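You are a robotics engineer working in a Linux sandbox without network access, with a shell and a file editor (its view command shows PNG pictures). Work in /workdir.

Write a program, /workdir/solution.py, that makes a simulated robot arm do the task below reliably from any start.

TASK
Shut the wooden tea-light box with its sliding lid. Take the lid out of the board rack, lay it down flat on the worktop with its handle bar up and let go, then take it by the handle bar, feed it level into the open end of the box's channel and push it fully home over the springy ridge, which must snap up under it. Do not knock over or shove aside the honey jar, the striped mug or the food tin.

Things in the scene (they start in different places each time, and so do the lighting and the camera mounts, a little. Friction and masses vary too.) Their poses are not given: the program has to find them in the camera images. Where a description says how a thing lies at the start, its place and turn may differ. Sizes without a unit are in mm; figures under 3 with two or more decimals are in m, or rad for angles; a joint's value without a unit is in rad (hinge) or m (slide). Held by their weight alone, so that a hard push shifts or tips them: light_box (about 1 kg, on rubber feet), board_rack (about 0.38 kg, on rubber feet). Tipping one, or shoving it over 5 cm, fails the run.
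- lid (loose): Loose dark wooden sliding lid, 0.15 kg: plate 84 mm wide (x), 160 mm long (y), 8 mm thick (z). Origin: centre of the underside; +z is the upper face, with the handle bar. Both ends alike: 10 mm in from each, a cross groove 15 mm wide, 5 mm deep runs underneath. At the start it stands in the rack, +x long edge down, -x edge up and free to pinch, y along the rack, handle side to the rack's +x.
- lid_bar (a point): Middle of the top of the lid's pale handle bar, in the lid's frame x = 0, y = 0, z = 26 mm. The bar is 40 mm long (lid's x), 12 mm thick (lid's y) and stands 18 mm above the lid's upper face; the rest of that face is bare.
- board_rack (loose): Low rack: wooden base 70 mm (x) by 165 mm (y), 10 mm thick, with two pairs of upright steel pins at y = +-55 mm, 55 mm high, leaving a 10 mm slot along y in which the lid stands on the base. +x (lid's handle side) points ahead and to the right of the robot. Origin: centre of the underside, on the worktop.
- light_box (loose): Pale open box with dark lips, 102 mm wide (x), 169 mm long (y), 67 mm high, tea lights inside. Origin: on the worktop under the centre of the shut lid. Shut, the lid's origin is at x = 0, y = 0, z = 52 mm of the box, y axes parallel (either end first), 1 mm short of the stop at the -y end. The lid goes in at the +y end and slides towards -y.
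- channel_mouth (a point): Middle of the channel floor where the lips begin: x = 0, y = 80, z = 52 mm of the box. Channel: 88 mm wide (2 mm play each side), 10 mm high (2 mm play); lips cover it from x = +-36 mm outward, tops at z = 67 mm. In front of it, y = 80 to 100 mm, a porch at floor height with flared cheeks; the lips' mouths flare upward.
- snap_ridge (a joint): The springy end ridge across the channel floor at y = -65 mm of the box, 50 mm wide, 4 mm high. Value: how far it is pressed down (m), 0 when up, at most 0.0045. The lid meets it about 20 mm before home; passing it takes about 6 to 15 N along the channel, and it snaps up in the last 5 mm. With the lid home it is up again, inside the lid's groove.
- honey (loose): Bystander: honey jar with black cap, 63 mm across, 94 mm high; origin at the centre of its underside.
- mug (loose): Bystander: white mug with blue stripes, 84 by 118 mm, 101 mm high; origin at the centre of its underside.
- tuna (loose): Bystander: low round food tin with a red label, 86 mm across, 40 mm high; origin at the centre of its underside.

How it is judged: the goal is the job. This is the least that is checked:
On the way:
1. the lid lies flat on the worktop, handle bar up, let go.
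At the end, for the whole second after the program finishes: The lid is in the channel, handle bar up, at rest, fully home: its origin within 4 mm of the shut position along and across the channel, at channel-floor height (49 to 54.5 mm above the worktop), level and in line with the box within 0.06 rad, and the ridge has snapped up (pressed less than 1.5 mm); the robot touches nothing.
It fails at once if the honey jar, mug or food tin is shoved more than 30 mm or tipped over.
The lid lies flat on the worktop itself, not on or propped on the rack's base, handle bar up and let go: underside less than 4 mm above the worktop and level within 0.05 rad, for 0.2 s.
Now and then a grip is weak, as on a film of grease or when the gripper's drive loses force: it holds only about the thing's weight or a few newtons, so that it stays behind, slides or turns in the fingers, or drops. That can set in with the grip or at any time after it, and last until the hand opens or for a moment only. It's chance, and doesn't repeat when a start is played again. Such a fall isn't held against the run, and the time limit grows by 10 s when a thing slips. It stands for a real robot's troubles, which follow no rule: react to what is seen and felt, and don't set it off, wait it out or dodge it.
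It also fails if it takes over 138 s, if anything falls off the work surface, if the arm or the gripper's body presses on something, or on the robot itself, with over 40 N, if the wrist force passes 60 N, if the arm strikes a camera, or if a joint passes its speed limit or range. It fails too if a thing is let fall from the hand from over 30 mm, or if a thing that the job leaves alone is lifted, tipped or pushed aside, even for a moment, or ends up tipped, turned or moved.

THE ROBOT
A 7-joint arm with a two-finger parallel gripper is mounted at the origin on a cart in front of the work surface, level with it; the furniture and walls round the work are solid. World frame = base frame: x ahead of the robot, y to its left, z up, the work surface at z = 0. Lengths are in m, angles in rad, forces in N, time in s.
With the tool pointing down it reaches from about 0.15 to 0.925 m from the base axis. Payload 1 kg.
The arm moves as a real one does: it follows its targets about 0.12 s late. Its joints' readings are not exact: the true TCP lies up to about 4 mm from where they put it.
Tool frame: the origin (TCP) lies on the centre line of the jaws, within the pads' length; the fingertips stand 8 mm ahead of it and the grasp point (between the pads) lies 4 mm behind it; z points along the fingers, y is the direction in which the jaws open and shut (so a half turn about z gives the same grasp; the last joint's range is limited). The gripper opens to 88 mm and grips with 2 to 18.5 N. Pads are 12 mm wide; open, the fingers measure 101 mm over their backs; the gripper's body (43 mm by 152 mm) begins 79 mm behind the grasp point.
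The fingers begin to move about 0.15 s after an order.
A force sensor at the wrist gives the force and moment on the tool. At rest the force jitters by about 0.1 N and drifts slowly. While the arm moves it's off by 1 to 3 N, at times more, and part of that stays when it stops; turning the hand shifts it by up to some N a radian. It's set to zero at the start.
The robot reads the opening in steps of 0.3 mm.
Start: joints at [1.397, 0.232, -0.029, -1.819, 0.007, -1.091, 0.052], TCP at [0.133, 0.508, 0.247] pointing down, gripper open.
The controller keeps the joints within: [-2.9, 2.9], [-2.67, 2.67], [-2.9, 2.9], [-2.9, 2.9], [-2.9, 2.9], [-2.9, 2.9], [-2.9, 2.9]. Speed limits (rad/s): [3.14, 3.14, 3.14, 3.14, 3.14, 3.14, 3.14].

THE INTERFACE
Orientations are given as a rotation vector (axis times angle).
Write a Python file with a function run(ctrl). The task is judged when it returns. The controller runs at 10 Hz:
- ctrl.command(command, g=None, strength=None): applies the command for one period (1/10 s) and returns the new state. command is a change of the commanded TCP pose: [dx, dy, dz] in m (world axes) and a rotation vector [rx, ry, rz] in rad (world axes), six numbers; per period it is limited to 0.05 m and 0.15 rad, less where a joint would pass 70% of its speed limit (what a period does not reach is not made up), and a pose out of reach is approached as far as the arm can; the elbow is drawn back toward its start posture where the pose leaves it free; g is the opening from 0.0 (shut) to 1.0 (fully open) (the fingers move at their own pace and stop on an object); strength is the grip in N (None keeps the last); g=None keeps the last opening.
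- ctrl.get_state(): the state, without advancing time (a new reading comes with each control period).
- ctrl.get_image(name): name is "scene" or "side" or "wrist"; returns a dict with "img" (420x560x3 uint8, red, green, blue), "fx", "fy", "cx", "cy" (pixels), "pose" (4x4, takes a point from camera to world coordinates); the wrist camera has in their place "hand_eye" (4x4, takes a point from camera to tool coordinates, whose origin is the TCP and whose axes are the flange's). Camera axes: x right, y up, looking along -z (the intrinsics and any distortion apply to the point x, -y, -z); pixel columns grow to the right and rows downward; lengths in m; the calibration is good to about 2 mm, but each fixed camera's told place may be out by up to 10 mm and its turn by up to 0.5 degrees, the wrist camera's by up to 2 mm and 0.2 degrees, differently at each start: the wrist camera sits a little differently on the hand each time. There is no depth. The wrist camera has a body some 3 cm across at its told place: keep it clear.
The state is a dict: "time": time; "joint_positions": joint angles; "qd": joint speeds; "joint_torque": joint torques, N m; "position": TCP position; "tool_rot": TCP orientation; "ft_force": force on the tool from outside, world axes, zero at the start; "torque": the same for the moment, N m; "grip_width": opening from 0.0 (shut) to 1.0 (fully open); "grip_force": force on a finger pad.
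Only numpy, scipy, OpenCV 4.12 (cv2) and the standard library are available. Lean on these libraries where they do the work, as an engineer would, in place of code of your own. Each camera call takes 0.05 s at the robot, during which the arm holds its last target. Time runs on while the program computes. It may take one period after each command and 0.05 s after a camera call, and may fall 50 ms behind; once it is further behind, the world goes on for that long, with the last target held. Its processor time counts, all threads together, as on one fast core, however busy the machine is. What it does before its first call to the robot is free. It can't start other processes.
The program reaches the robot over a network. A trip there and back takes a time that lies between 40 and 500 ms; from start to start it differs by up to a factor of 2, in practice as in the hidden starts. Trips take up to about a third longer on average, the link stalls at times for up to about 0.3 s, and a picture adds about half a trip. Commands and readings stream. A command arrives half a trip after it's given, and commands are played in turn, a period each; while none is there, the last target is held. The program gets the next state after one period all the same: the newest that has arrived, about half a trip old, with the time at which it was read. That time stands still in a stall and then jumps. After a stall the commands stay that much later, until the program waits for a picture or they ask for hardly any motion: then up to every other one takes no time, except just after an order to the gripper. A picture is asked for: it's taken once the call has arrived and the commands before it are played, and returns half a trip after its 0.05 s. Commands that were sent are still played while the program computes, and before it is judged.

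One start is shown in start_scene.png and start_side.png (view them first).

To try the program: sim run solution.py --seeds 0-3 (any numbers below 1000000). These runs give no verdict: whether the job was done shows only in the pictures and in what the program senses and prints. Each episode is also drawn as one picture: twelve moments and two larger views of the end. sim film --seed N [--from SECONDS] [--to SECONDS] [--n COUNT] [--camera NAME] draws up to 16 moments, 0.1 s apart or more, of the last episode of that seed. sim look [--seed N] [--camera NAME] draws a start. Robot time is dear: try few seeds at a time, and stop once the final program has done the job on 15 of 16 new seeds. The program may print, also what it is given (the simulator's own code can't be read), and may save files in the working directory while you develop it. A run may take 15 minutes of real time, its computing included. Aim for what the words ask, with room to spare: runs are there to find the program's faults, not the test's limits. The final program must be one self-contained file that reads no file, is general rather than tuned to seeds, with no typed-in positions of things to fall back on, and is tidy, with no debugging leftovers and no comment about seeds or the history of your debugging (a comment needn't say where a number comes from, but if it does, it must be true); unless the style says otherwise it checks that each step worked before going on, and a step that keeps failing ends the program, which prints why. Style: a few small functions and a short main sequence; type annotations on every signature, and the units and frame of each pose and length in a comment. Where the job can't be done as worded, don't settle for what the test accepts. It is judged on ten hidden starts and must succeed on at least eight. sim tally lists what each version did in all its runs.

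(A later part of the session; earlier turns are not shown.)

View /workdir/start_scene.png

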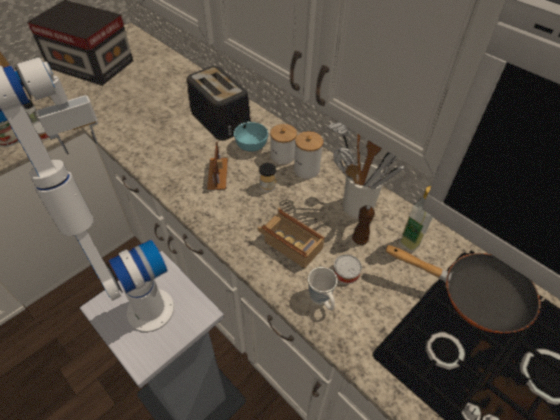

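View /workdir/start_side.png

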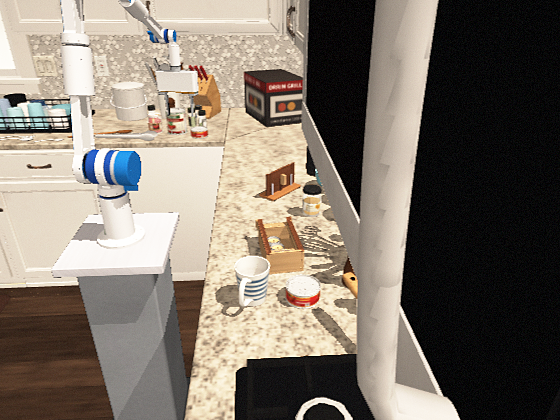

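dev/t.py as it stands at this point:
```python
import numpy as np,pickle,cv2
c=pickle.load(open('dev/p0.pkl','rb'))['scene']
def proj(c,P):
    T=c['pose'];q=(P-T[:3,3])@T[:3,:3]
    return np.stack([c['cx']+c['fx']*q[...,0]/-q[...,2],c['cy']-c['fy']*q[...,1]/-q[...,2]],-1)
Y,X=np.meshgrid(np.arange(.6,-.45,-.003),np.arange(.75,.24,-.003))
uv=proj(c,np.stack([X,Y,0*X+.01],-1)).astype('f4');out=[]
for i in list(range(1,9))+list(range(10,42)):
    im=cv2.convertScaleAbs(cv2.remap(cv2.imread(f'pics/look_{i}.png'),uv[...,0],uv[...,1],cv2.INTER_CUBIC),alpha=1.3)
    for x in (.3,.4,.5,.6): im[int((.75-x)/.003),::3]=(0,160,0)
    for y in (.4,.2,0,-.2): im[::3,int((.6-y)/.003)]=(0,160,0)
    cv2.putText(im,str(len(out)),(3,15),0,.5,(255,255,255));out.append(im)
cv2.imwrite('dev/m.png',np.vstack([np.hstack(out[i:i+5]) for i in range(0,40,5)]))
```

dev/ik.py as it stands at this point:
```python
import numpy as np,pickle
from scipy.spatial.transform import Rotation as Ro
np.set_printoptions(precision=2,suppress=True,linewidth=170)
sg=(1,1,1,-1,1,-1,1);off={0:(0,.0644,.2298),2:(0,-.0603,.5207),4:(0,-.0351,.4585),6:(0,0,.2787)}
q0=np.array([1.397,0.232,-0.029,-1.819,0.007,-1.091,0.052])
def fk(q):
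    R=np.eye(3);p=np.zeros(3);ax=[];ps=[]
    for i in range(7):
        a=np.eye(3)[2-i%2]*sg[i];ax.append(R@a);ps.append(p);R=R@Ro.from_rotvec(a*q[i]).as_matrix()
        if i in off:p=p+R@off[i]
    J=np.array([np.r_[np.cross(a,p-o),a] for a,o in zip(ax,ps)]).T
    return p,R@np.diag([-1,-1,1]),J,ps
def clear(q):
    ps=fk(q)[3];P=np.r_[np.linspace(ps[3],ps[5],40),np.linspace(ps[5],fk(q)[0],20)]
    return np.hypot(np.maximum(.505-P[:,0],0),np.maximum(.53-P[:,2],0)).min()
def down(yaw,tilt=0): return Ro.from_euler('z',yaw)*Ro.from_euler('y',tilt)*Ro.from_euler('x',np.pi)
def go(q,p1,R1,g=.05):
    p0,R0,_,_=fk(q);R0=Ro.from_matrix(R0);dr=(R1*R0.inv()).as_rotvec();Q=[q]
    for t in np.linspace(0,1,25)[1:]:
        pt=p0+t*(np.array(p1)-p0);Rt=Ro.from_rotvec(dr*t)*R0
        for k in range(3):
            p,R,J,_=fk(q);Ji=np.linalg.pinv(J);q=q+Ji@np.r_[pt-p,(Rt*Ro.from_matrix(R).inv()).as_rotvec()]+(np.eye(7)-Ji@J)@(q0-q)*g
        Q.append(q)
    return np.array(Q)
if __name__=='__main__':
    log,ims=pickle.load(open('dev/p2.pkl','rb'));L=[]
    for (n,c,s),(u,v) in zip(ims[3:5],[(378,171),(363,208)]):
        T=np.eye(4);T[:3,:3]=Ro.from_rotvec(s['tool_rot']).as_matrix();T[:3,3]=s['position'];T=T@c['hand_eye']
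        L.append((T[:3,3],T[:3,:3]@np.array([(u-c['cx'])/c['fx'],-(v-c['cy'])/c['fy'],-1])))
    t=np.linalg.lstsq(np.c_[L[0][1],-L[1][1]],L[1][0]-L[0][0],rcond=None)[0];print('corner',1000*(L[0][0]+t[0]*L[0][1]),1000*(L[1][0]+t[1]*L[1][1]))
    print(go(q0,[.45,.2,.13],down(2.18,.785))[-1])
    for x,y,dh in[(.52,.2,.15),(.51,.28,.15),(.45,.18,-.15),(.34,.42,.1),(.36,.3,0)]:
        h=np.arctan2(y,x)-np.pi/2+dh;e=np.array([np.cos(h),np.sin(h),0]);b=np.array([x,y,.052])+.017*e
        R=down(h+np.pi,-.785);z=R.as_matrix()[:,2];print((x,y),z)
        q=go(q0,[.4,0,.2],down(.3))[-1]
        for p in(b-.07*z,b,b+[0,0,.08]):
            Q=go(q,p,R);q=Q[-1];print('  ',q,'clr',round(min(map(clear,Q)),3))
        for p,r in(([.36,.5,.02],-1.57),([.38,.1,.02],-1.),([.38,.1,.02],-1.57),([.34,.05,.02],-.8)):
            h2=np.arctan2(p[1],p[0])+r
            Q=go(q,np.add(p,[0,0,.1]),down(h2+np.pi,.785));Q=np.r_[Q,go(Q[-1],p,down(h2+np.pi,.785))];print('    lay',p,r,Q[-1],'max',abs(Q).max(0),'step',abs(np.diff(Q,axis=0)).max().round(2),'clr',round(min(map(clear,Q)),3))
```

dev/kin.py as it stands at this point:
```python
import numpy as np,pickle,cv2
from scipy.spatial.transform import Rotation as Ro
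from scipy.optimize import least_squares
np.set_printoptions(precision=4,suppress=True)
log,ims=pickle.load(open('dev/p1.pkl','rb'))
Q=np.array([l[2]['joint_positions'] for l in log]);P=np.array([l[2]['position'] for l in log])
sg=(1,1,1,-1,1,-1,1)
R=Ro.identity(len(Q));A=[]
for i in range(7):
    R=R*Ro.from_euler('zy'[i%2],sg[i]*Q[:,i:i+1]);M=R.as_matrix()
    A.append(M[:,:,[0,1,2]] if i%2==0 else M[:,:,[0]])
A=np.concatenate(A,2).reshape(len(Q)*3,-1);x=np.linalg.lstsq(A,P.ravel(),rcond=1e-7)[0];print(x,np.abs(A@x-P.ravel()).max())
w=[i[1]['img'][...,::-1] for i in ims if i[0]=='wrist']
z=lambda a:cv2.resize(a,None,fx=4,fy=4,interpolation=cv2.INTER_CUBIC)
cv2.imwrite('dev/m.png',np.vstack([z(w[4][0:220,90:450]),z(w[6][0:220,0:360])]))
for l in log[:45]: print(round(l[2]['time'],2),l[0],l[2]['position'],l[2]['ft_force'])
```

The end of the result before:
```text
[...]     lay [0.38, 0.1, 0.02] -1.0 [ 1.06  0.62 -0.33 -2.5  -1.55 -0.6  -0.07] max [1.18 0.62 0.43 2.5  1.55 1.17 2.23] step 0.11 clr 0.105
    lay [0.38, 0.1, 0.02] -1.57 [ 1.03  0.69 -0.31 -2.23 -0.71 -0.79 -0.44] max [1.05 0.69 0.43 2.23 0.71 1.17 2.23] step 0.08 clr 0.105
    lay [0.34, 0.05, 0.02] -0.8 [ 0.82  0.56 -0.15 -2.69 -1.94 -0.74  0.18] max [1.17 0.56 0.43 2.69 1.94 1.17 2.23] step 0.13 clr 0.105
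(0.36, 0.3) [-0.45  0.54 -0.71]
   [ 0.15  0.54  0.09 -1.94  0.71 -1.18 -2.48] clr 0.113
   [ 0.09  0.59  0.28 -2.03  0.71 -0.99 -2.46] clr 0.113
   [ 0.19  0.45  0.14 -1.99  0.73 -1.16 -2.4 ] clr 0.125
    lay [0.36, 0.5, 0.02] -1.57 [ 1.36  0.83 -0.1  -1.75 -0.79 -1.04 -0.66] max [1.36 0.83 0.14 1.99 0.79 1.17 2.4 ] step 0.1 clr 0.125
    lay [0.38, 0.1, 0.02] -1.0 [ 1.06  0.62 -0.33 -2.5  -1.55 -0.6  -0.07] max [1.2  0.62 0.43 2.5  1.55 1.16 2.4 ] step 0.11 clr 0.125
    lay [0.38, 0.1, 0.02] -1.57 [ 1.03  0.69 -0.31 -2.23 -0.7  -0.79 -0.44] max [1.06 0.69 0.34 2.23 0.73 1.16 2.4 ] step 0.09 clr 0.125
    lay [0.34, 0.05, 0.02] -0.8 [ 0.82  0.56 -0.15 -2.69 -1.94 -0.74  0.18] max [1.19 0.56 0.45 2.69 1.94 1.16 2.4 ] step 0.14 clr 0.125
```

```bash
cd /workdir; sed -i 's/\.505-P/.60-P/; s/\.53-P/.455-P/' dev/ik.py; python3 dev/ik.py | grep -v lay
cat > dev/t.py <<'E'
import numpy as np,pickle,cv2
np.set_printoptions(precision=2,suppress=True)
def T(im):
    L=np.log(cv2.GaussianBlur(im.astype('f4'),(0,0),1)+1);return np.dstack([L[...,0]-L[...,1],L[...,1]-L[...,2],L[...,1]])
a=[i[1]['img'] for i in pickle.load(open('dev/p2.pkl','rb'))[1]];b=[i[1]['img'] for i in pickle.load(open('dev/p1.pkl','rb'))[1]]
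def show(im,pts):
    t=T(im);w=np.median(t[:200].reshape(-1,3),0);print('white',w)
    for n,(u,v) in pts.items():print('  ',n,t[v,u]-w)
show(a[8],dict(porch=(250,100),floor=(330,130),shade=(330,72),lip=(350,56),lip2=(330,165),ridge=(428,130),candle=(300,108),mug=(540,250),tin=(530,20),finger=(380,340),shadow=(320,210)))
show(a[7],dict(bar=(120,10),lid=(135,50),rack=(185,90),rackshade=(160,52)))
show(a[6],dict(rack=(370,130),lid=(410,110),top=(440,120)))
show(a[10],dict(lid=(300,50),lid2=(500,30),top=(500,95),can=(500,260)))
show(b[6],dict(porch=(150,100),floor=(270,140),shade=(270,60),lip=(270,43),ridge=(378,100)))
show(b[4],dict(bar=(238,134),rack=(260,160),lid=(228,160),top=(218,160),honey=(300,10)))
E
python3 dev/t.py
```

```text
corner [627.92 358.58 458.62] [629.43 364.91 459.64]
[ 1.08  0.5  -0.27 -2.09 -0.81 -0.95 -0.74]
(0.52, 0.2) [-0.35  0.61 -0.71]
   [-0.11  0.68  0.15 -1.66  0.6  -1.29 -2.38] clr 0.072
   [-0.17  0.71  0.31 -1.76  0.57 -1.12 -2.34] clr 0.072
   [-0.1   0.6   0.22 -1.72  0.61 -1.26 -2.3 ] clr 0.071
(0.51, 0.28) [-0.43  0.56 -0.71]
   [-0.01  0.7   0.22 -1.61  0.57 -1.29 -2.32] clr 0.062
   [-0.07  0.74  0.4  -1.71  0.51 -1.11 -2.27] clr 0.062
   [-0.02  0.62  0.32 -1.68  0.56 -1.25 -2.24] clr 0.062
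(0.45, 0.18) [-0.16  0.69 -0.71]
   [-0.07  0.53 -0.06 -1.96  0.85 -1.15 -2.48] clr 0.161
   [-0.08  0.59  0.08 -2.03  0.9  -0.99 -2.51] clr 0.161
   [ 0.01  0.46 -0.04 -1.99  0.88 -1.14 -2.4 ] clr 0.156
(0.34, 0.42) [-0.59  0.39 -0.71]
   [ 0.29  0.63  0.28 -1.75  0.57 -1.22 -2.33] clr 0.125
   [ 0.19  0.69  0.52 -1.86  0.49 -1.02 -2.25] clr 0.125
   [ 0.25  0.56  0.43 -1.82  0.56 -1.17 -2.23] clr 0.139
(0.36, 0.3) [-0.45  0.54 -0.71]
   [ 0.15  0.54  0.09 -1.94  0.71 -1.18 -2.48] clr 0.148
   [ 0.09  0.59  0.28 -2.03  0.71 -0.99 -2.46] clr 0.148
   [ 0.19  0.45  0.14 -1.99  0.73 -1.16 -2.4 ] clr 0.157
white [0.1  0.16 4.95]
   porch [0.18 0.23 0.14]
   floor [ 0.1   0.15 -0.22]
   shade [ 0.17  0.19 -0.44]
   lip [ 0.34  0.31 -0.86]
   lip2 [ 0.35  0.3  -0.86]
   ridge [-0.11 -0.16 -0.17]
   candle [0.08 0.28 0.2 ]
   mug [-0.05 -0.08 -0.1 ]
   tin [-0.07 -0.11  0.07]
   finger [-0.11 -0.16 -0.58]
   shadow [-0.01 -0.02 -0.42]
white [0.1  0.16 4.93]
   bar [0.19 0.23 0.04]
   lid [ 0.29  0.16 -1.51]
   rack [ 0.34  0.42 -0.28]
   rackshade [ 0.32  0.33 -0.74]
white [0.1  0.16 4.98]
   rack [ 0.34  0.41 -0.28]
   lid [ 0.29  0.18 -1.39]
   top [ 0.35  0.24 -0.93]
white [0.1  0.16 4.78]
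   lid [ 0.3   0.17 -1.24]
   lid2 [ 0.27  0.21 -1.16]
   top [ 0.34  0.24 -0.77]
   can [-0.06 -0.1  -0.15]
white [0.16 0.23 4.94]
   porch [0.14 0.31 0.15]
   floor [ 0.14  0.29 -0.07]
   shade [ 0.13  0.23 -0.38]
   lip [ 0.24  0.19 -0.72]
   ridge [-0.06 -0.14 -0.25]
white [0.15 0.22 4.87]
   bar [0.15 0.31 0.13]
   rack [ 0.34  0.39 -0.35]
   lid [ 0.22  0.13 -1.16]
   top [ 0.29  0.21 -0.91]
   honey [ 0.13  0.27 -0.53]
```

```bash
cd /workdir; cat > solution.py <<'E'
"""Shut the tea-light box: take the lid from its rack, lay it flat, and slide it home.

The lid is taken out of the rack by its handle bar with the hand slanted by 45 degrees, so that a
quarter turn leaves it flat with no finger underneath. Everything is found with the wrist camera.

Units are m, rad, N and s. A Pose is a 4x4 matrix from a thing's frame to the world (robot base)
frame, unless its comment names another frame. The lid's and box's frames are those of the task.
"""
from dataclasses import dataclass
from typing import Any, Callable, Optional, Sequence

import cv2
import numpy as np
from scipy import ndimage
from scipy.optimize import least_squares
from scipy.spatial.transform import Rotation

Array = np.ndarray
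Pose = np.ndarray
Vector = Sequence[float] | np.ndarray
Cuboid = tuple[Vector, Vector]  # lowest and highest corner, m, in the frame of its thing

PERIOD = 0.1  # s, one command
STROKE = 0.088  # m, full opening of the jaws
STRENGTH = 18.5  # N, grip
ATTEMPTS = 8  # grasps before giving up

# The strip of worktop that is searched and used: m, world frame.
WORK_X, WORK_Y = (0.27, 0.62), (-0.40, 0.66)

# The lid: m, lid frame.
PLATE = ((-0.042, -0.080, 0.0), (0.042, 0.080, 0.008))
BAR = ((-0.020, -0.006, 0.008), (0.020, 0.006, 0.026))
HALF_LENGTH = 0.080
GRIP_HEIGHT = 0.021  # the TCP when the bar is held
STANDING_HEIGHT = 0.052  # world z of the lid's origin in the rack

# The box: m, box frame.
FLOOR = 0.052  # z of the channel floor
MOUTH = 0.080  # y where the lips begin
BODY = ((-0.051, -0.088, 0.0), (0.051, 0.080, 0.067))
PORCH = ((-0.036, 0.080, 0.0), (0.036, 0.100, FLOOR))
RIDGE = ((-0.025, -0.071, FLOOR), (0.025, -0.059, FLOOR + 0.0005))
LIPS = (((0.036, -0.081, 0.062), (0.051, 0.095, 0.067)),
        ((-0.051, -0.081, 0.062), (-0.036, 0.095, 0.067)))

# The hand.
SLANT = np.pi / 4  # rad, greatest angle between the fingers and the lid's normal
OPENING = 0.040  # m, jaws when reaching for the bar
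STANDOFF = 0.07  # m, back along the fingers from the grasp, where the lid is looked at
TRAVEL_HEIGHT = 0.17  # m, world z of the empty hand's TCP between places
CARRY_HEIGHT = 0.11  # m, world z of the carried lid's underside, above every loose thing

# Materials as (log red/green, log green/blue, log green), relative to the bare worktop.
BARE, PALE, DARK, ORANGE, GREY, UNSEEN = range(6)
TINTS = np.array([(0, 0, -0.1), (0.15, 0.25, -0.1), (0.29, 0.20, -1.05), (0.34, 0.39, -0.4),
                  (-0.09, -0.14, -0.3)], np.float32)
TINT_WEIGHTS = np.array([1, 1, 0.15], np.float32)


class Setback(Exception):
    """A step failed in a way that a fresh look and a fresh grasp may cure."""


class GiveUp(Exception):
    """The job cannot go on."""


# ---------------------------------------------------------------- geometry

def pose(position: Vector = (0, 0, 0), turn: Vector = (0, 0, 0)) -> Pose:
    """A pose from a position (m) and a rotation vector (rad), both in the parent frame."""
    result = np.eye(4)
    result[:3, :3] = cv2.Rodrigues(np.asarray(turn, float))[0]
    result[:3, 3] = position
    return result


def apply(frame: Pose, points: Vector) -> Array:
    """Points (m) taken from `frame` to its parent frame."""
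    return np.asarray(points) @ frame[:3, :3].T + frame[:3, 3]


def difference(start: Pose, end: Pose) -> Array:
    """The shift (m) and rotation vector (rad) from `start` to `end`, along the parent's axes."""
    turn = Rotation.from_matrix(end[:3, :3] @ start[:3, :3].T).as_rotvec()
    return np.r_[end[:3, 3] - start[:3, 3], turn]


def raised(frame: Pose, height: float) -> Pose:
    """`frame` moved up by `height` (m, world z)."""
    return pose((0, 0, height)) @ frame


def azimuth(vector: Vector) -> float:
    """Direction (rad from world x) of a world vector seen from above."""
    return float(np.arctan2(vector[1], vector[0]))


def facing(frame: Pose, heading: float) -> Pose:
    """`frame` or its half turn about its own z, whichever has x nearer `heading` (rad, world)."""
    return frame if np.cos(azimuth(frame[:, 0]) - heading) > 0 else frame @ pose(turn=(0, 0, np.pi))


def tilt(frame: Pose) -> float:
    """Angle (rad) between the z axes of `frame` and of its parent."""
    return float(np.arccos(np.clip(frame[2, 2], -1, 1)))


def hand_down(position: Vector, heading: float) -> Pose:
    """TCP pose at `position` (m, world), pointing down, camera side toward `heading` (rad)."""
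    return pose(position, (0, 0, heading)) @ pose(turn=(np.pi, 0, 0))


def between(start: Pose, end: Pose, share: float) -> Pose:
    """TCP pose part of the way to `end`, never turning the camera side round past the base."""
    parts = []
    for frame in (start, end):
        x, y, _, _ = Rotation.from_matrix(frame[:3, :3]).as_quat()
        outward = azimuth(frame[:3, 3])
        heading = (2 * np.arctan2(y, x) - outward + np.pi) % (2 * np.pi) - np.pi + outward
        lean = difference(np.eye(4), np.linalg.inv(hand_down((0, 0, 0), heading)) @ frame)[3:]
        parts.append(np.r_[frame[:3, 3], heading, lean])
    mix = parts[0] + share * (parts[1] - parts[0])
    return hand_down(mix[:3], mix[3]) @ pose(turn=mix[4:])


def grid(xs: Vector, ys: Vector, z: float) -> Array:
    """All points (m) with the given x and y at height `z`, one to a row."""
    return np.stack(np.meshgrid(xs, ys, [z], indexing="ij"), -1).reshape(-1, 3)


# ---------------------------------------------------------------- vision

class View:
    """A wrist picture with the material of each pixel and the camera's world pose."""

    def __init__(self, shot: dict, tcp: Pose, white: Optional[Array]) -> None:
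        self.camera = tcp @ shot["hand_eye"]
        self.focal = np.array([shot["fx"], -shot["fy"]])  # px
        self.centre = np.array([shot["cx"], shot["cy"]])  # px
        self.rgb = shot["img"].astype(np.float32)
        red, green, blue = cv2.split(np.log1p(cv2.GaussianBlur(self.rgb, (0, 0), 0.8)))
        tint = cv2.merge([red - green, green - blue, green])
        worktop = self.over_worktop()
        self.white = np.median(tint[worktop], axis=0) if white is None else white
        self.tint = tint - self.white
        offsets = [cv2.transform((self.tint - known) ** 2, TINT_WEIGHTS[None] ** 2) for known in TINTS]
        self.material = np.argmin(offsets, axis=0).astype(np.uint8)
        _, blobs = cv2.connectedComponents(cv2.medianBlur(np.uint8(self.material == GREY), 5))
        hand = np.isin(blobs, blobs[-1][blobs[-1] > 0])
        self.material[(cv2.dilate(np.uint8(hand), np.ones((5, 5))) > 0) | ~worktop] = UNSEEN
        self.material[[0, -1]] = self.material[:, [0, -1]] = UNSEEN

    def over_worktop(self) -> Array:
        """Mask of the pixels that look past neither the worktop's front edge nor the horizon."""
        rows, columns = np.ogrid[:self.rgb.shape[0], :self.rgb.shape[1]]
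        right, up = (columns - self.centre[0]) / self.focal[0], (rows - self.centre[1]) / self.focal[1]
        ahead, _, rise = (axis[0] * right + axis[1] * up - axis[2] for axis in self.camera[:3, :3])
        return (rise < 0) & (ahead * self.camera[2, 3] > rise * (self.camera[0, 3] - WORK_X[0]))

    def project(self, points: Array) -> Array:
        """Pixels (column, row) of world points (m)."""
        local = (points - self.camera[:3, 3]) @ self.camera[:3, :3]
        return self.centre + self.focal * local[..., :2] / np.maximum(-local[..., 2:], 1e-3)

    def material_at(self, pixels: Array) -> Array:
        """Material at pixels (column, row); UNSEEN outside the picture."""
        height, width = self.material.shape
        index = (pixels + 0.5).astype(int)
        return self.material[index[..., 1].clip(0, height - 1), index[..., 0].clip(0, width - 1)]


@dataclass
class Outline:
    """Points along a thing's edges (m, its frame), one to a row."""
    points: Array
    along: Array  # unit direction of the edge
    faces: Array  # unit normals of the two faces that meet there
    contrast: Array  # tint weights under which the part stands out from its surroundings


@dataclass
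class Model:
    """What a thing looks like: m, its own frame."""
    outline: Outline
    solids: Sequence[Cuboid]  # the parts that can hide its edges
    probes: Sequence[tuple[Array, Vector]]  # groups of points, and each material's score there


def outline(*parts: tuple[Cuboid, Vector, Callable[[Array], bool]]) -> Outline:
    """Edge points of parts given as (cuboid, contrast, test of which points to keep)."""
    rows, axes = [], np.eye(3)
    for corners, contrast, keep in parts:
        low, high = np.array(corners)
        for axis, a, b in np.ndindex(3, 2, 2):
            i, j = (axis + 1) % 3, (axis + 2) % 3
            for place in np.arange(low[axis] + 0.002, high[axis] - 0.001, 0.003):
                point = axes[axis] * place + axes[i] * corners[a][i] + axes[j] * corners[b][j]
                if keep(point):
                    rows.append((point, axes[axis], (axes[i] * (2 * a - 1), axes[j] * (2 * b - 1)), contrast))
    return Outline(*map(np.array, zip(*rows)))


def likes(*materials: int) -> Array:
    """Scores by material: 1 for those given, 0 for UNSEEN and -1 for the rest."""
    return np.array([1.0 if m in materials else 0.0 if m == UNSEEN else -1.0 for m in range(6)])


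def rim(half_x: float, half_y: float, z: float) -> Array:
    """Points (m) round a rectangle centred on the z axis."""
    return np.r_[grid((-half_x, half_x), np.linspace(-half_y, half_y, 7), z),
                 grid(np.linspace(-half_x, half_x, 6)[1:-1], (-half_y, half_y), z)]


DARK_EDGE, WOOD_EDGE, BAR_EDGE, STEEL_EDGE = (1, 0, -0.1), (1, 0.5, 0), (-1, 0.5, 0.15), (-0.5, -0.5, 0)
LID = Model(
    outline((PLATE, DARK_EDGE, lambda p: p[2] > 0 or not 0.053 < abs(p[1]) < 0.072),
            (BAR, BAR_EDGE, lambda p: True)),
    (PLATE, BAR),
    ((rim(0.036, 0.074, 0.008), likes(DARK)),
     (grid((-0.022, 0, 0.022), (-0.065, -0.04, 0.04, 0.065), 0.008), likes(DARK)),
     (rim(0.051, 0.089, 0.004), likes(BARE, PALE, ORANGE, GREY)),
     (grid(np.linspace(-0.016, 0.016, 4), (-0.002, 0.002), 0.022), 0.5 * likes(PALE))))
BOX = Model(
    outline((BODY, WOOD_EDGE, lambda p: p[2] == BODY[1][2] and p[1] < MOUTH),
            (PORCH, WOOD_EDGE, lambda p: p[2] == FLOOR and p[1] == PORCH[1][1]),
            (RIDGE, STEEL_EDGE, lambda p: abs(p[0]) < 0.024),
            *((lip, DARK_EDGE, lambda p: abs(p[0]) < 0.037 and abs(p[1]) < 0.078) for lip in LIPS)),
    LIPS,
    ((grid((-0.040, 0.040), np.linspace(-0.075, 0.09, 8), 0.067), likes(DARK, ORANGE)),
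     (grid((-0.025, 0, 0.025), (-0.05, -0.02, 0.01, 0.04, 0.075, 0.093), FLOOR), likes(PALE)),
     (rim(0.060, 0.110, FLOOR), 0.5 * likes(BARE, GREY)),
     (grid((-0.018, -0.006, 0.006, 0.018), (-0.065,), FLOOR), 0.5 * likes(GREY))))


def hidden(points: Array, eye: Array, solids: Sequence[Cuboid]) -> Array:
    """Which points a solid hides from `eye`; all in m and in one frame."""
    result = np.zeros(len(points), bool)
    for low, high in solids:
        crossings = (np.array([np.add(low, 2e-4), np.subtract(high, 2e-4)])[:, None] - eye) / (points - eye + 1e-12)
        enter, leave = crossings.min(0).max(1), crossings.max(0).min(1)
        result |= (enter < leave) & (enter < 1)
    return result


def sample(image: Array, pixels: Array) -> Array:
    """Image values at a table of fractional pixels (column, row)."""
    return cv2.remap(image, pixels.astype(np.float32), None, cv2.INTER_LINEAR, borderMode=cv2.BORDER_REPLICATE)


def match_edges(model: Model, guess: Pose, view: View, reach: int,
                cover: Optional[tuple[Model, Pose]]) -> tuple[Array, Array, Array, int]:
    """Look for the outline within `reach` px of where `guess` puts it; `cover` may hide parts.

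    Returns the matched points (m, model frame), their pixels and outward normals in the picture,
    and how many points should have been visible.
    """
    edges, world = model.outline, apply(guess, model.outline.points)
    eye = (np.linalg.inv(guess) @ view.camera)[:3, 3]
    turned_to_eye = np.einsum("nfk,nk->nf", edges.faces, eye - edges.points) > 0
    shown = (turned_to_eye[:, 0] != turned_to_eye[:, 1]) & ~hidden(edges.points, eye, model.solids)
    if cover is not None:
        into = np.linalg.inv(cover[1])
        shown &= ~hidden(apply(into, world), (into @ view.camera)[:3, 3], cover[0].solids)
    pixels = view.project(world)
    normal = (view.project(apply(guess, edges.points + 1e-3 * edges.along)) - pixels)[:, ::-1] * (1, -1)
    outward = view.project(apply(guess, edges.points + 1e-3 * edges.faces.sum(1))) - pixels
    normal *= (np.sign((normal * outward).sum(1)) / (np.linalg.norm(normal, axis=1) + 1e-9))[:, None]
    shown &= (view.material_at(pixels + 4 * normal) != UNSEEN) & (view.material_at(pixels - 4 * normal) != UNSEEN)
    points, pixels, normal = edges.points[shown], pixels[shown], normal[shown]
    if not shown.any():
        return points, pixels, normal, 0

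    offsets = np.arange(-reach - 2, reach + 3)  # px along the normal
    line = pixels[:, None] + offsets[:, None] * normal[:, None]
    profile = np.einsum("nsk,nk->ns", sample(view.tint, line), edges.contrast[shown])
    drop = ndimage.correlate1d(profile, [0.5, 0.5, 0, -0.5, -0.5], axis=1)[:, 2:-2]
    best = np.argmax(drop * np.exp(-0.3 * (offsets[2:-2] / reach) ** 2), axis=1)
    found = drop[np.arange(len(best)), best] > 0.09
    pixels = pixels + (best - reach)[:, None] * normal

    # The edge is where the colour is an even blend of the colours on its two sides.
    colours = sample(view.rgb, pixels[:, None] + np.arange(-3, 4)[:, None] * normal[:, None])
    span = colours[:, 0] - colours[:, -1]
    blend = np.einsum("nsk,nk->ns", colours - colours[:, -1:], span) / ((span ** 2).sum(1)[:, None] + 1)
    pixels = pixels + (blend.clip(0, 1).sum(1) - 3.5)[:, None] * normal
    return points[found], pixels[found], normal[found], int(shown.sum())


def fit(model: Model, guess: Pose, views: Sequence[View], doubt: Vector,
        cover: Optional[tuple[Model, Pose]] = None) -> tuple[Pose, float]:
    """Refine a pose on the edges in the pictures; also returns the share of edge points it explains.

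    `doubt` is how far off `guess` may be along (m) and about (rad) its own x, y and z.
    """
    def moved(change: Array) -> Pose:
        return guess @ pose(*np.split(change * doubt, 2))

    def misfit(change: Array) -> Array:
        frame = moved(change)
        errors = [((view.project(apply(frame, points)) - pixels) * normals).sum(1)
                  for view, (points, pixels, normals, _) in zip(views, matches)]
        return np.concatenate([*errors, change])

    change = np.zeros(6)
    for reach in (16, 10, 5, 3):
        matches = [match_edges(model, moved(change), view, reach, cover) for view in views]
        change = least_squares(misfit, change, loss="cauchy", f_scale=reach / 4, max_nfev=12).x
    visible = sum(match[3] for match in matches)
    return moved(change), float((abs(misfit(change)[:-6]) < 1.5).sum() / max(visible, 40))


def search(model: Model, guesses: Array, views: Sequence[View], stir: Vector) -> Pose:
    """The pose near any of `guesses` at which the model's materials best match the pictures.

    `stir` is the first scatter about good guesses, along (m) and about (rad) the world's axes.
    """
    def score(frames: Array) -> Array:
        total = np.zeros(len(frames))
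        for points, worth in model.probes:
            world = points @ frames[:, :3, :3].transpose(0, 2, 1) + frames[:, None, :3, 3]
            total += sum(worth[view.material_at(view.project(world))].mean(1) for view in views)
        return total

    random = np.random.default_rng(0)
    for shrink in 0.75 ** np.arange(7):
        best = guesses[np.argsort(-score(guesses))[:40]]
        noise = random.normal(size=(600, 6)) * stir * shrink
        children = np.repeat(best, 15, axis=0)
        children[:, :3, :3] = Rotation.from_rotvec(noise[:, 3:]).as_matrix() @ children[:, :3, :3]
        children[:, :3, 3] += noise[:, :3]
        guesses = np.r_[best, children]
    return guesses[np.argmax(score(guesses))]


def guesses_on(material: int, views: Sequence[View], rest: Pose) -> Array:
    """Poses all over the worktop, at every heading, wherever `material` shows near the origin.

    `rest` is the thing's pose at heading 0 over the world's origin.
    """
    places = grid(np.arange(*WORK_X, 0.015), np.arange(*WORK_Y, 0.015), 0)
    around = places[:, None] + grid((-0.02, 0, 0.02), (-0.02, 0, 0.02), max(rest[2, 3], 0.02))
    seen = np.max([(view.material_at(view.project(around)) == material).mean(1) for view in views], axis=0)
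    turns = np.array([pose(turn=(0, 0, heading)) @ rest for heading in np.arange(0, 2 * np.pi, 0.26)])
    places = places[seen > 0.4]
    guesses = np.tile(turns, (len(places), 1, 1))
    guesses[:, :3, 3] += np.repeat(places, len(turns), axis=0)
    return np.r_[turns, guesses]


LID_DOUBT = (0.02, 0.02, 0.02, 0.2, 0.2, 0.2)  # m and rad, lid frame
BOX_DOUBT = (0.02, 0.02, 0.004, 0.001, 0.001, 0.2)  # m and rad, box frame
TRUSTED = 0.6  # share of its visible edge points that a fit must explain


def find_box(views: Sequence[View]) -> Pose:
    """The box's rough pose from pictures of the whole worktop."""
    rough = search(BOX, guesses_on(PALE, views, pose()), views, (0.008, 0.008, 0, 0, 0, 0.12))
    return fit(BOX, rough, views, BOX_DOUBT)[0]


def find_lid(views: Sequence[View], box: Pose) -> Pose:
    """The lid's rough pose, standing, lying or leaning, from pictures of the whole worktop."""
    sliding, tumbling = (0.008, 0.008, 0, 0, 0, 0.12), (0.008, 0.008, 0.008, 0.15, 0.15, 0.12)
    standing = pose((0, 0, STANDING_HEIGHT), (0, np.pi / 2, 0))
    ways = ((standing, sliding), (pose(), sliding), (pose((0, 0, 0.04)), tumbling))
    fits = [fit(LID, search(LID, guesses_on(DARK, views, rest), views, stir), views, LID_DOUBT, (BOX, box))
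            for rest, stir in ways]
    return max(fits, key=lambda result: result[1])[0]


def find_spot(views: Sequence[View], lid: Pose, box: Pose) -> Pose:
    """A flat lid pose on bare worktop, with room behind it (-x) for the slanted hand and its camera."""
    cell = 0.005  # m
    xs, ys = np.arange(*WORK_X, cell), np.arange(*WORK_Y, cell)
    bare = np.zeros(len(xs) * len(ys), bool)
    for view in views:
        pixels = view.project(grid(xs, ys, 0))
        hue = sample(cv2.blur(view.tint, (3, 3)), pixels[None])[0, :, :2]
        bare |= (view.material_at(pixels) == BARE) & (np.linalg.norm(hue, axis=1) < 0.06)
    bare = ndimage.binary_closing(np.pad(bare.reshape(len(xs), -1), 1, "edge"))[1:-1, 1:-1]
    room = ndimage.distance_transform_edt(bare) * cell

    def least_room(spots: Array, points: Array, border: Array) -> Array:
        world = points @ spots[:, :2, :3].transpose(0, 2, 1) + spots[:, None, :2, 3]
        index = (world - (xs[0], ys[0])) / cell
        return ndimage.map_coordinates(border, np.moveaxis(index, -1, 0), order=0, mode="nearest").min(1)

    spots = np.array([pose(place, (0, 0, azimuth(place) - turn)) for turn in (1.1, 1.35, 1.6)
                      for place in grid(np.arange(0.36, 0.49, 0.02), np.arange(-0.1, 0.6, 0.02), 0)])
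    walled = ndimage.distance_transform_edt(np.pad(bare[1:-1, 1:-1], 1)) * cell
    under_lid = grid(np.linspace(-0.042, 0.042, 5), np.linspace(-0.08, 0.08, 9), 0)
    under_hand = np.r_[grid((-0.07, -0.09), np.linspace(-0.076, 0.076, 9), 0),
                       grid((-0.11, -0.135, -0.16), np.linspace(-0.04, 0.04, 5), 0)]
    margin = np.minimum(least_room(spots, under_lid, walled), least_room(spots, under_hand, room))
    if margin.max() < 0.015:
        raise GiveUp("there is no bare place on the worktop to lay the lid")
    way = sum(np.linalg.norm(spots[:, :2, 3] - end[:2], axis=1) for end in (lid[:3, 3], apply(box, (0, 0.18, 0))))
    return spots[np.argmin(np.where(margin < 0.015, np.inf, way - 20 * np.minimum(margin, 0.035)))]


# ---------------------------------------------------------------- the arm

class Robot:
    """The arm, hand and wrist camera behind their slow link."""

    def __init__(self, ctrl: Any) -> None:
        self.ctrl = ctrl
        self.state = ctrl.get_state()
        self.target = self.tcp  # the TCP pose last commanded
        self.white: Optional[Array] = None  # the worktop's tint, from the first picture

    @property
    def tcp(self) -> Pose:
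        """The TCP pose last reported."""
        return pose(self.state["position"], self.state["tool_rot"])

    @property
    def width(self) -> float:
        """The jaws' opening (m) last reported."""
        return self.state["grip_width"] * STROKE

    @property
    def holding(self) -> bool:
        """Whether the jaws stand about as far apart as the bar is thick."""
        return 0.009 < self.width < 0.016

    def step(self, target: Pose) -> None:
        """Command a TCP pose for one period."""
        self.state = self.ctrl.command(difference(self.target, target))
        self.target = target

    def wait(self, periods: int) -> Array:
        """Hold the target; returns the mean wrist force (N, world axes) of the last periods."""
        forces = []
        for _ in range(periods):
            self.step(self.target)
            forces.append(self.state["ft_force"])
        return np.mean(forces[-3:], axis=0)

    def move(self, goal: Pose, speed: float = 0.2) -> None:
        """Send a smooth straight move to a TCP pose at a mean `speed` (m/s), without waiting for it."""
        start = self.target
        path = np.array([difference(between(start, goal, s), between(start, goal, s + 0.25)) for s in np.arange(4) / 4])
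        shift, turn = np.linalg.norm(path.reshape(4, 2, 3), axis=2).sum(0)
        periods = int(max(shift / speed, turn / 0.8, 0.4) / PERIOD) + 1
        for share in (1 - np.cos(np.linspace(0, np.pi, periods + 1)[1:])) / 2:
            self.step(between(start, goal, share))

    def settle(self) -> Array:
        """Wait until the arm has come to rest; returns the wrist force (N, world axes)."""
        self.wait(3)
        for _ in range(15):
            if np.linalg.norm(difference(self.tcp, self.target)[:3]) < 0.002 and max(abs(self.state["qd"])) < 0.01:
                break
            self.wait(1)
        return self.wait(2)

    def jaws(self, width: float) -> None:
        """Order an opening (m), without waiting for it."""
        self.state = self.ctrl.command(np.zeros(6), g=width / STROKE, strength=STRENGTH)

    def wait_for_jaws(self, done: Callable[[float], bool]) -> None:
        """Wait until the opening (m) passes the test and has stopped changing, 2.5 s at most."""
        for _ in range(13):
            before = self.width
            self.wait(2)
            if done(self.width) and abs(self.width - before) < 0.0005:
                return

    def look(self) -> View:
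        """Come to rest and take a wrist picture."""
        self.settle()
        shot = self.ctrl.get_image("wrist")
        self.state = self.ctrl.get_state()
        view = View(shot, self.tcp, self.white)
        self.white = view.white
        return view

    def travel(self, goal: Pose) -> None:
        """Take the empty hand to a TCP pose, going over the top of things if it is not close by."""
        shift, turn = np.linalg.norm(difference(self.target, goal).reshape(2, 3), axis=1)
        if shift < 0.05 and turn < 0.3:
            self.move(goal)
            return
        for frame in (self.target, goal):
            if frame[2, 3] < TRAVEL_HEIGHT - 0.02:
                self.move(raised(frame, TRAVEL_HEIGHT - frame[2, 3]))
        self.move(goal)

    def let_go(self) -> None:
        """Open the jaws and draw back along the fingers."""
        self.jaws(OPENING)
        self.wait_for_jaws(lambda width: width > OPENING - 0.005)
        self.move(self.target @ pose((0, 0, -STANDOFF)), 0.12)


# ---------------------------------------------------------------- the job

def survey(robot: Robot) -> list[View]:
    """Overlapping pictures of the whole strip of worktop, starting at the nearer end."""
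    stations = (0.42, 0.15, -0.12)  # m, world y
    views = []
    for y in stations if robot.target[1, 3] > stations[1] else stations[::-1]:
        robot.travel(hand_down((0.41, y, 0.23), 0.0))
        views.append(robot.look())
    return views


def measure_box(robot: Robot, rough: Pose) -> Pose:
    """The box's pose from close above, with the hand turned as it is for feeding the lid."""
    robot.travel(rough @ hand_down((-0.02, 0.02, 0.16), 0.0))
    box, support = fit(BOX, rough, [robot.look()], BOX_DOUBT)
    if support < TRUSTED:
        raise GiveUp("the box cannot be made out")
    return box


def grasp_pose(lid: Pose) -> Pose:
    """TCP pose on the bar, as upright as the lid allows; when slanted, the camera is uppermost."""
    outward = azimuth(lid[:3, 3])
    lean = np.clip(np.arctan2(lid[2, 0], lid[2, 2]), -SLANT, SLANT)
    grasp = lid @ pose((0, 0, GRIP_HEIGHT), (0, lean, 0)) @ pose(turn=(np.pi, 0, 0))
    return facing(grasp, azimuth(grasp[:, 2]) if tilt(lid) > 1.1 else outward / 2)


def measure_lid(robot: Robot, rough: Pose, box: Pose) -> Optional[Pose]:
    """The lid's pose from just short of the grasp, or None if it is not about where it was thought."""
    for _ in range(2):
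        robot.travel(grasp_pose(rough) @ pose((0, 0, -STANDOFF)))
        view = robot.look()
        lid, support = fit(LID, rough, [view], LID_DOUBT, (BOX, box))
        if support < TRUSTED:
            lid = search(LID, rough[None], [view], (0.015, 0.015, 0.01, 0.15, 0.15, 0.2))
            lid, support = fit(LID, lid, [view], LID_DOUBT, (BOX, box))
        if support < TRUSTED:
            return None
        shift, turn = np.linalg.norm(difference(rough, lid).reshape(2, 3), axis=1)
        if shift < 0.02 and turn < 0.2:
            break
        rough = lid
    return lid


def take(robot: Robot, lid: Pose) -> Pose:
    """Grip the bar; returns the lid's pose in the tool frame."""
    grasp = grasp_pose(lid)
    robot.move(grasp @ pose((0, 0, -0.025)), 0.1)
    free = robot.settle()
    robot.move(grasp, 0.04)
    if np.linalg.norm(robot.settle() - free) > 8:
        raise Setback("the fingers met something on the way to the bar")
    robot.jaws(0.0)
    robot.wait_for_jaws(lambda width: width < OPENING - 0.01)
    if not robot.holding:
        raise Setback("the jaws did not close on the bar")
    held = np.linalg.inv(grasp) @ lid
    return held


def check_hold(robot: Robot, held: Pose) -> tuple[Pose, View]:
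    """Look at the carried lid; returns its pose in the tool frame, and the picture."""
    view = robot.look()
    if robot.width < 0.006:
        raise Setback("the lid slipped out of the jaws")
    swings = [robot.tcp @ pose(turn=(0, angle, 0)) @ held for angle in (0, -0.2, 0.2, -0.45, 0.45, -0.8, 0.8)]
    for guess in swings:
        lid, support = fit(LID, guess, [view], LID_DOUBT)
        if support > TRUSTED + 0.15:
            return np.linalg.inv(robot.tcp) @ lid, view
    return held, view


def carry(robot: Robot, held: Pose, lid: Pose, speed: float = 0.15) -> None:
    """Move the lid, which has the pose `held` in the tool frame, to the pose `lid`."""
    robot.move(lid @ np.linalg.inv(held), speed)


def lay_down(robot: Robot, held: Pose, spot: Pose) -> None:
    """Carry the lid to `spot`, level it, and lower it until the worktop takes its weight."""
    carry(robot, held, raised(spot, CARRY_HEIGHT))
    carry(robot, held, raised(spot, 0.04))
    held, _ = check_hold(robot, held)
    carry(robot, held, raised(spot, 0.006), 0.06)
    free = robot.settle()
    for _ in range(50):
        if robot.state["ft_force"][2] - free[2] > 2.0:
            return
        ahead = robot.tcp[2, 3] - robot.target[2, 3]  # m
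        robot.step(raised(robot.target, -0.0006 if ahead < 0.0035 else 0))


def feed(robot: Robot, held: Pose, box: Pose) -> None:
    """Carry the lid to the porch and push it home."""
    ready = box @ pose((0, 0.19, FLOOR + 0.012), (0.1, 0, 0))
    carry(robot, held, box @ pose((0, 0.19, CARRY_HEIGHT)))
    carry(robot, held, ready)
    held, view = check_hold(robot, held)
    box, support = fit(BOX, box, [view], (0.004, 0.001, 0.002, 0.001, 0.001, 0.003), (LID, robot.tcp @ held))
    for nose, pitch in ((0.108, 0.1), (0.090, 0.1), (0.078, 0.0)):
        carry(robot, held, box @ pose((0, nose, FLOOR + 0.0015), (pitch, 0, 0)) @ pose((0, HALF_LENGTH, 0)), 0.02)
    push(robot, held, box)


def push(robot: Robot, held: Pose, box: Pose) -> None:
    """Slide the lid along the channel to its stop."""
    free = robot.settle()
    y = (np.linalg.inv(box) @ robot.target @ held)[1, 3]
    while y > -0.002:
        force = (robot.state["ft_force"] - free) @ box[:3, :3]
        if np.linalg.norm(force) > 24:
            raise Setback("the lid jams")
        y -= 0.002 if y > 0.03 else 0.0008
        robot.step(box @ pose((0, y, FLOOR + 0.001)) @ np.linalg.inv(held))
    robot.settle()


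def run(ctrl: Any) -> None:
    robot = Robot(ctrl)
    robot.jaws(OPENING)
    views = survey(robot)
    box = measure_box(robot, find_box(views))
    lid = measure_lid(robot, find_lid(views, box), box)
    spot = find_spot(views, lid, box)
    held = take(robot, lid)
    robot.move(raised(robot.target, 0.085), 0.1)
    lay_down(robot, held, spot)
    robot.let_go()
    lid = measure_lid(robot, spot, box)
    held = take(robot, facing(lid, azimuth(grasp_pose(lid)[:, 0])))
    robot.move(raised(robot.target, CARRY_HEIGHT))
    feed(robot, held, box)
    robot.let_go()
    lid = measure_lid(robot, box @ pose((0, 0, FLOOR)), box)
    print(difference(np.eye(4), np.linalg.inv(box) @ lid))
E
cat > dev/off.py <<'E'
import sys,time,pickle,numpy as np,cv2
sys.path.insert(0,'/workdir');import solution as S
np.set_printoptions(precision=4,suppress=True,linewidth=170)
def p6(T): return S.difference(np.eye(4),T)
def draw(v,items,lab=False):
    im=v.rgb[...,::-1].astype('u1').copy()
    if lab: im=np.array([(200,200,200),(100,220,255),(30,40,90),(0,120,255),(255,100,0),(0,0,0)],'u1')[v.material]
    for m,T,cov in items:
        pts,px,n,k=S.match_edges(m,T,v,3,cov)
        for u in v.project(S.apply(T,m.outline.points)): cv2.circle(im,tuple(int(x) for x in np.round(u).clip(-999,999)),0,(0,0,255))
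        for u in px: cv2.circle(im,tuple(int(x) for x in np.round(u)),1,(0,255,0),-1)
    return im
def sheet(ims,f='dev/m.png',n=3):
    ims=ims+[ims[0]*0]*(-len(ims)%n);cv2.imwrite(f,np.vstack([np.hstack(ims[i:i+n]) for i in range(0,len(ims),n)]))
if __name__=='__main__':
  out=[]
  for f,idx in(('p2',(6,7,8)),('p1',(2,4,6))):
    ims=pickle.load(open(f'dev/{f}.pkl','rb'))[1];V=[];w=None
    for i in idx:
        t=time.process_time();_,c,s=ims[i];V.append(S.View(c,S.pose(s['position'],s['tool_rot']),w));w=V[0].white
    print('view',time.process_time()-t);t=time.process_time()
    box=S.find_box(V);print(p6(box),time.process_time()-t);t=time.process_time()
    lid=S.find_lid(V,box);print(p6(lid),time.process_time()-t);t=time.process_time()
    print(p6(S.find_spot(V,lid,box)),time.process_time()-t)
    for _,c,s in ims:
        if 'hand_eye' in c:
            v=S.View(c,S.pose(s['position'],s['tool_rot']),w);t=time.process_time();b,q=S.fit(S.BOX,box,[v],S.BOX_DOUBT);l,r=S.fit(S.LID,lid,[v],S.LID_DOUBT);print(p6(b),round(q,2),p6(l),round(r,2),round(time.process_time()-t,2))
    out+=[draw(v,[(S.BOX,box,None),(S.LID,lid,None)],lab) for lab in(0,1) for v in V]
  sheet(out)
E
python3 dev/off.py
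```

View /workdir/dev/m.png

```text
view 0.023512970000000077
[ 0.4388 -0.2046 -0.0001  0.0001  0.0001 -0.186 ] 0.08482557000000002
[ 0.4639  0.291   0.0518  0.6853  1.4531 -0.6885] 0.2199467799999999
[ 0.46    0.02    0.      0.      0.     -1.0565] 0.01798129000000004
[ 0.4388 -0.2046 -0.0001  0.0001  0.0001 -0.186 ] 0.0 [ 0.4622  0.2936  0.0491  0.6869  1.4553 -0.6788] 1.0 0.02
[ 0.4388 -0.2046 -0.0001  0.0001  0.0001 -0.186 ] 0.0 [ 0.4639  0.291   0.0518  0.6853  1.4531 -0.6885] 0.0 0.01
[ 0.4388 -0.2046 -0.0001  0.0001  0.0001 -0.186 ] 0.0 [ 0.4639  0.291   0.0518  0.6853  1.4531 -0.6885] 0.0 0.01
[ 0.4388 -0.2046 -0.0001  0.0001  0.0001 -0.186 ] 0.0 [ 0.4625  0.2904  0.0493  0.6871  1.4566 -0.6767] 0.65 0.02
[ 0.4388 -0.2046 -0.0001  0.0001  0.0001 -0.186 ] 0.0 [ 0.4638  0.2909  0.0504  0.6944  1.4643 -0.6755] 0.66 0.02
[ 0.4388 -0.2046 -0.0001  0.0001  0.0001 -0.186 ] 0.0 [ 0.462   0.2712  0.1091  0.8783  1.4777 -0.5755] 0.64 0.02
[ 0.4388 -0.2046 -0.0001  0.0001  0.0002 -0.186 ] 0.89 [ 0.4639  0.291   0.0518  0.6853  1.4531 -0.6885] 0.0 0.02
[ 0.4388 -0.2046 -0.0001  0.0001  0.0001 -0.186 ] 0.0 [ 0.4639  0.2911  0.0518  0.7507  1.4138 -0.614 ] 0.57 0.02
[ 0.4388 -0.2046 -0.0001  0.0001  0.0001 -0.186 ] 0.07 [ 0.4693  0.2897  0.048   0.6963  1.466  -0.669 ] 1.0 0.03
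view 0.01806032000000002
[ 0.4665 -0.1492 -0.0003  0.0002 -0.      0.1151] 0.08620855999999999
[ 0.4775  0.2041  0.0239  0.4315 -0.3367  1.7908] 0.2511284199999999
[ 0.42    0.32    0.      0.      0.     -0.9489] 0.01805041999999979
[ 0.4665 -0.1492 -0.0003  0.0002 -0.      0.1151] 0.0 [ 0.4811  0.1986  0.0005  0.3151 -0.2883  1.822 ] 0.57 0.02
[ 0.4665 -0.1492 -0.0003  0.0002 -0.      0.1151] 0.0 [ 0.4713  0.203   0.0263  0.4033 -0.4156  2.0896] 0.03 0.02
[ 0.4617 -0.1497  0.0002  0.0002 -0.      0.1032] 0.33 [0.4767 0.2043 0.0296 0.1551 0.1615 1.8301] 0.38 0.03
[ 0.4642 -0.1475 -0.0012  0.0001 -0.      0.1157] 0.98 [ 0.4817  0.1951  0.0281  0.1628 -0.0608  1.8442] 0.85 0.03
[ 0.4665 -0.1492 -0.0003  0.0004 -0.      0.1149] 0.85 [ 0.4775  0.2041  0.0239  0.4315 -0.3367  1.7908] 0.0 0.02
[ 0.4668 -0.1469 -0.0002  0.     -0.0001  0.1149] 0.85 [ 0.4775  0.2041  0.0239  0.4315 -0.3367  1.7908] 0.0 0.02
[ 0.466  -0.1495 -0.0001  0.0001 -0.0002  0.1135] 0.95 [ 0.4775  0.2041  0.0239  0.4315 -0.3367  1.7908] 0.0 0.02
```

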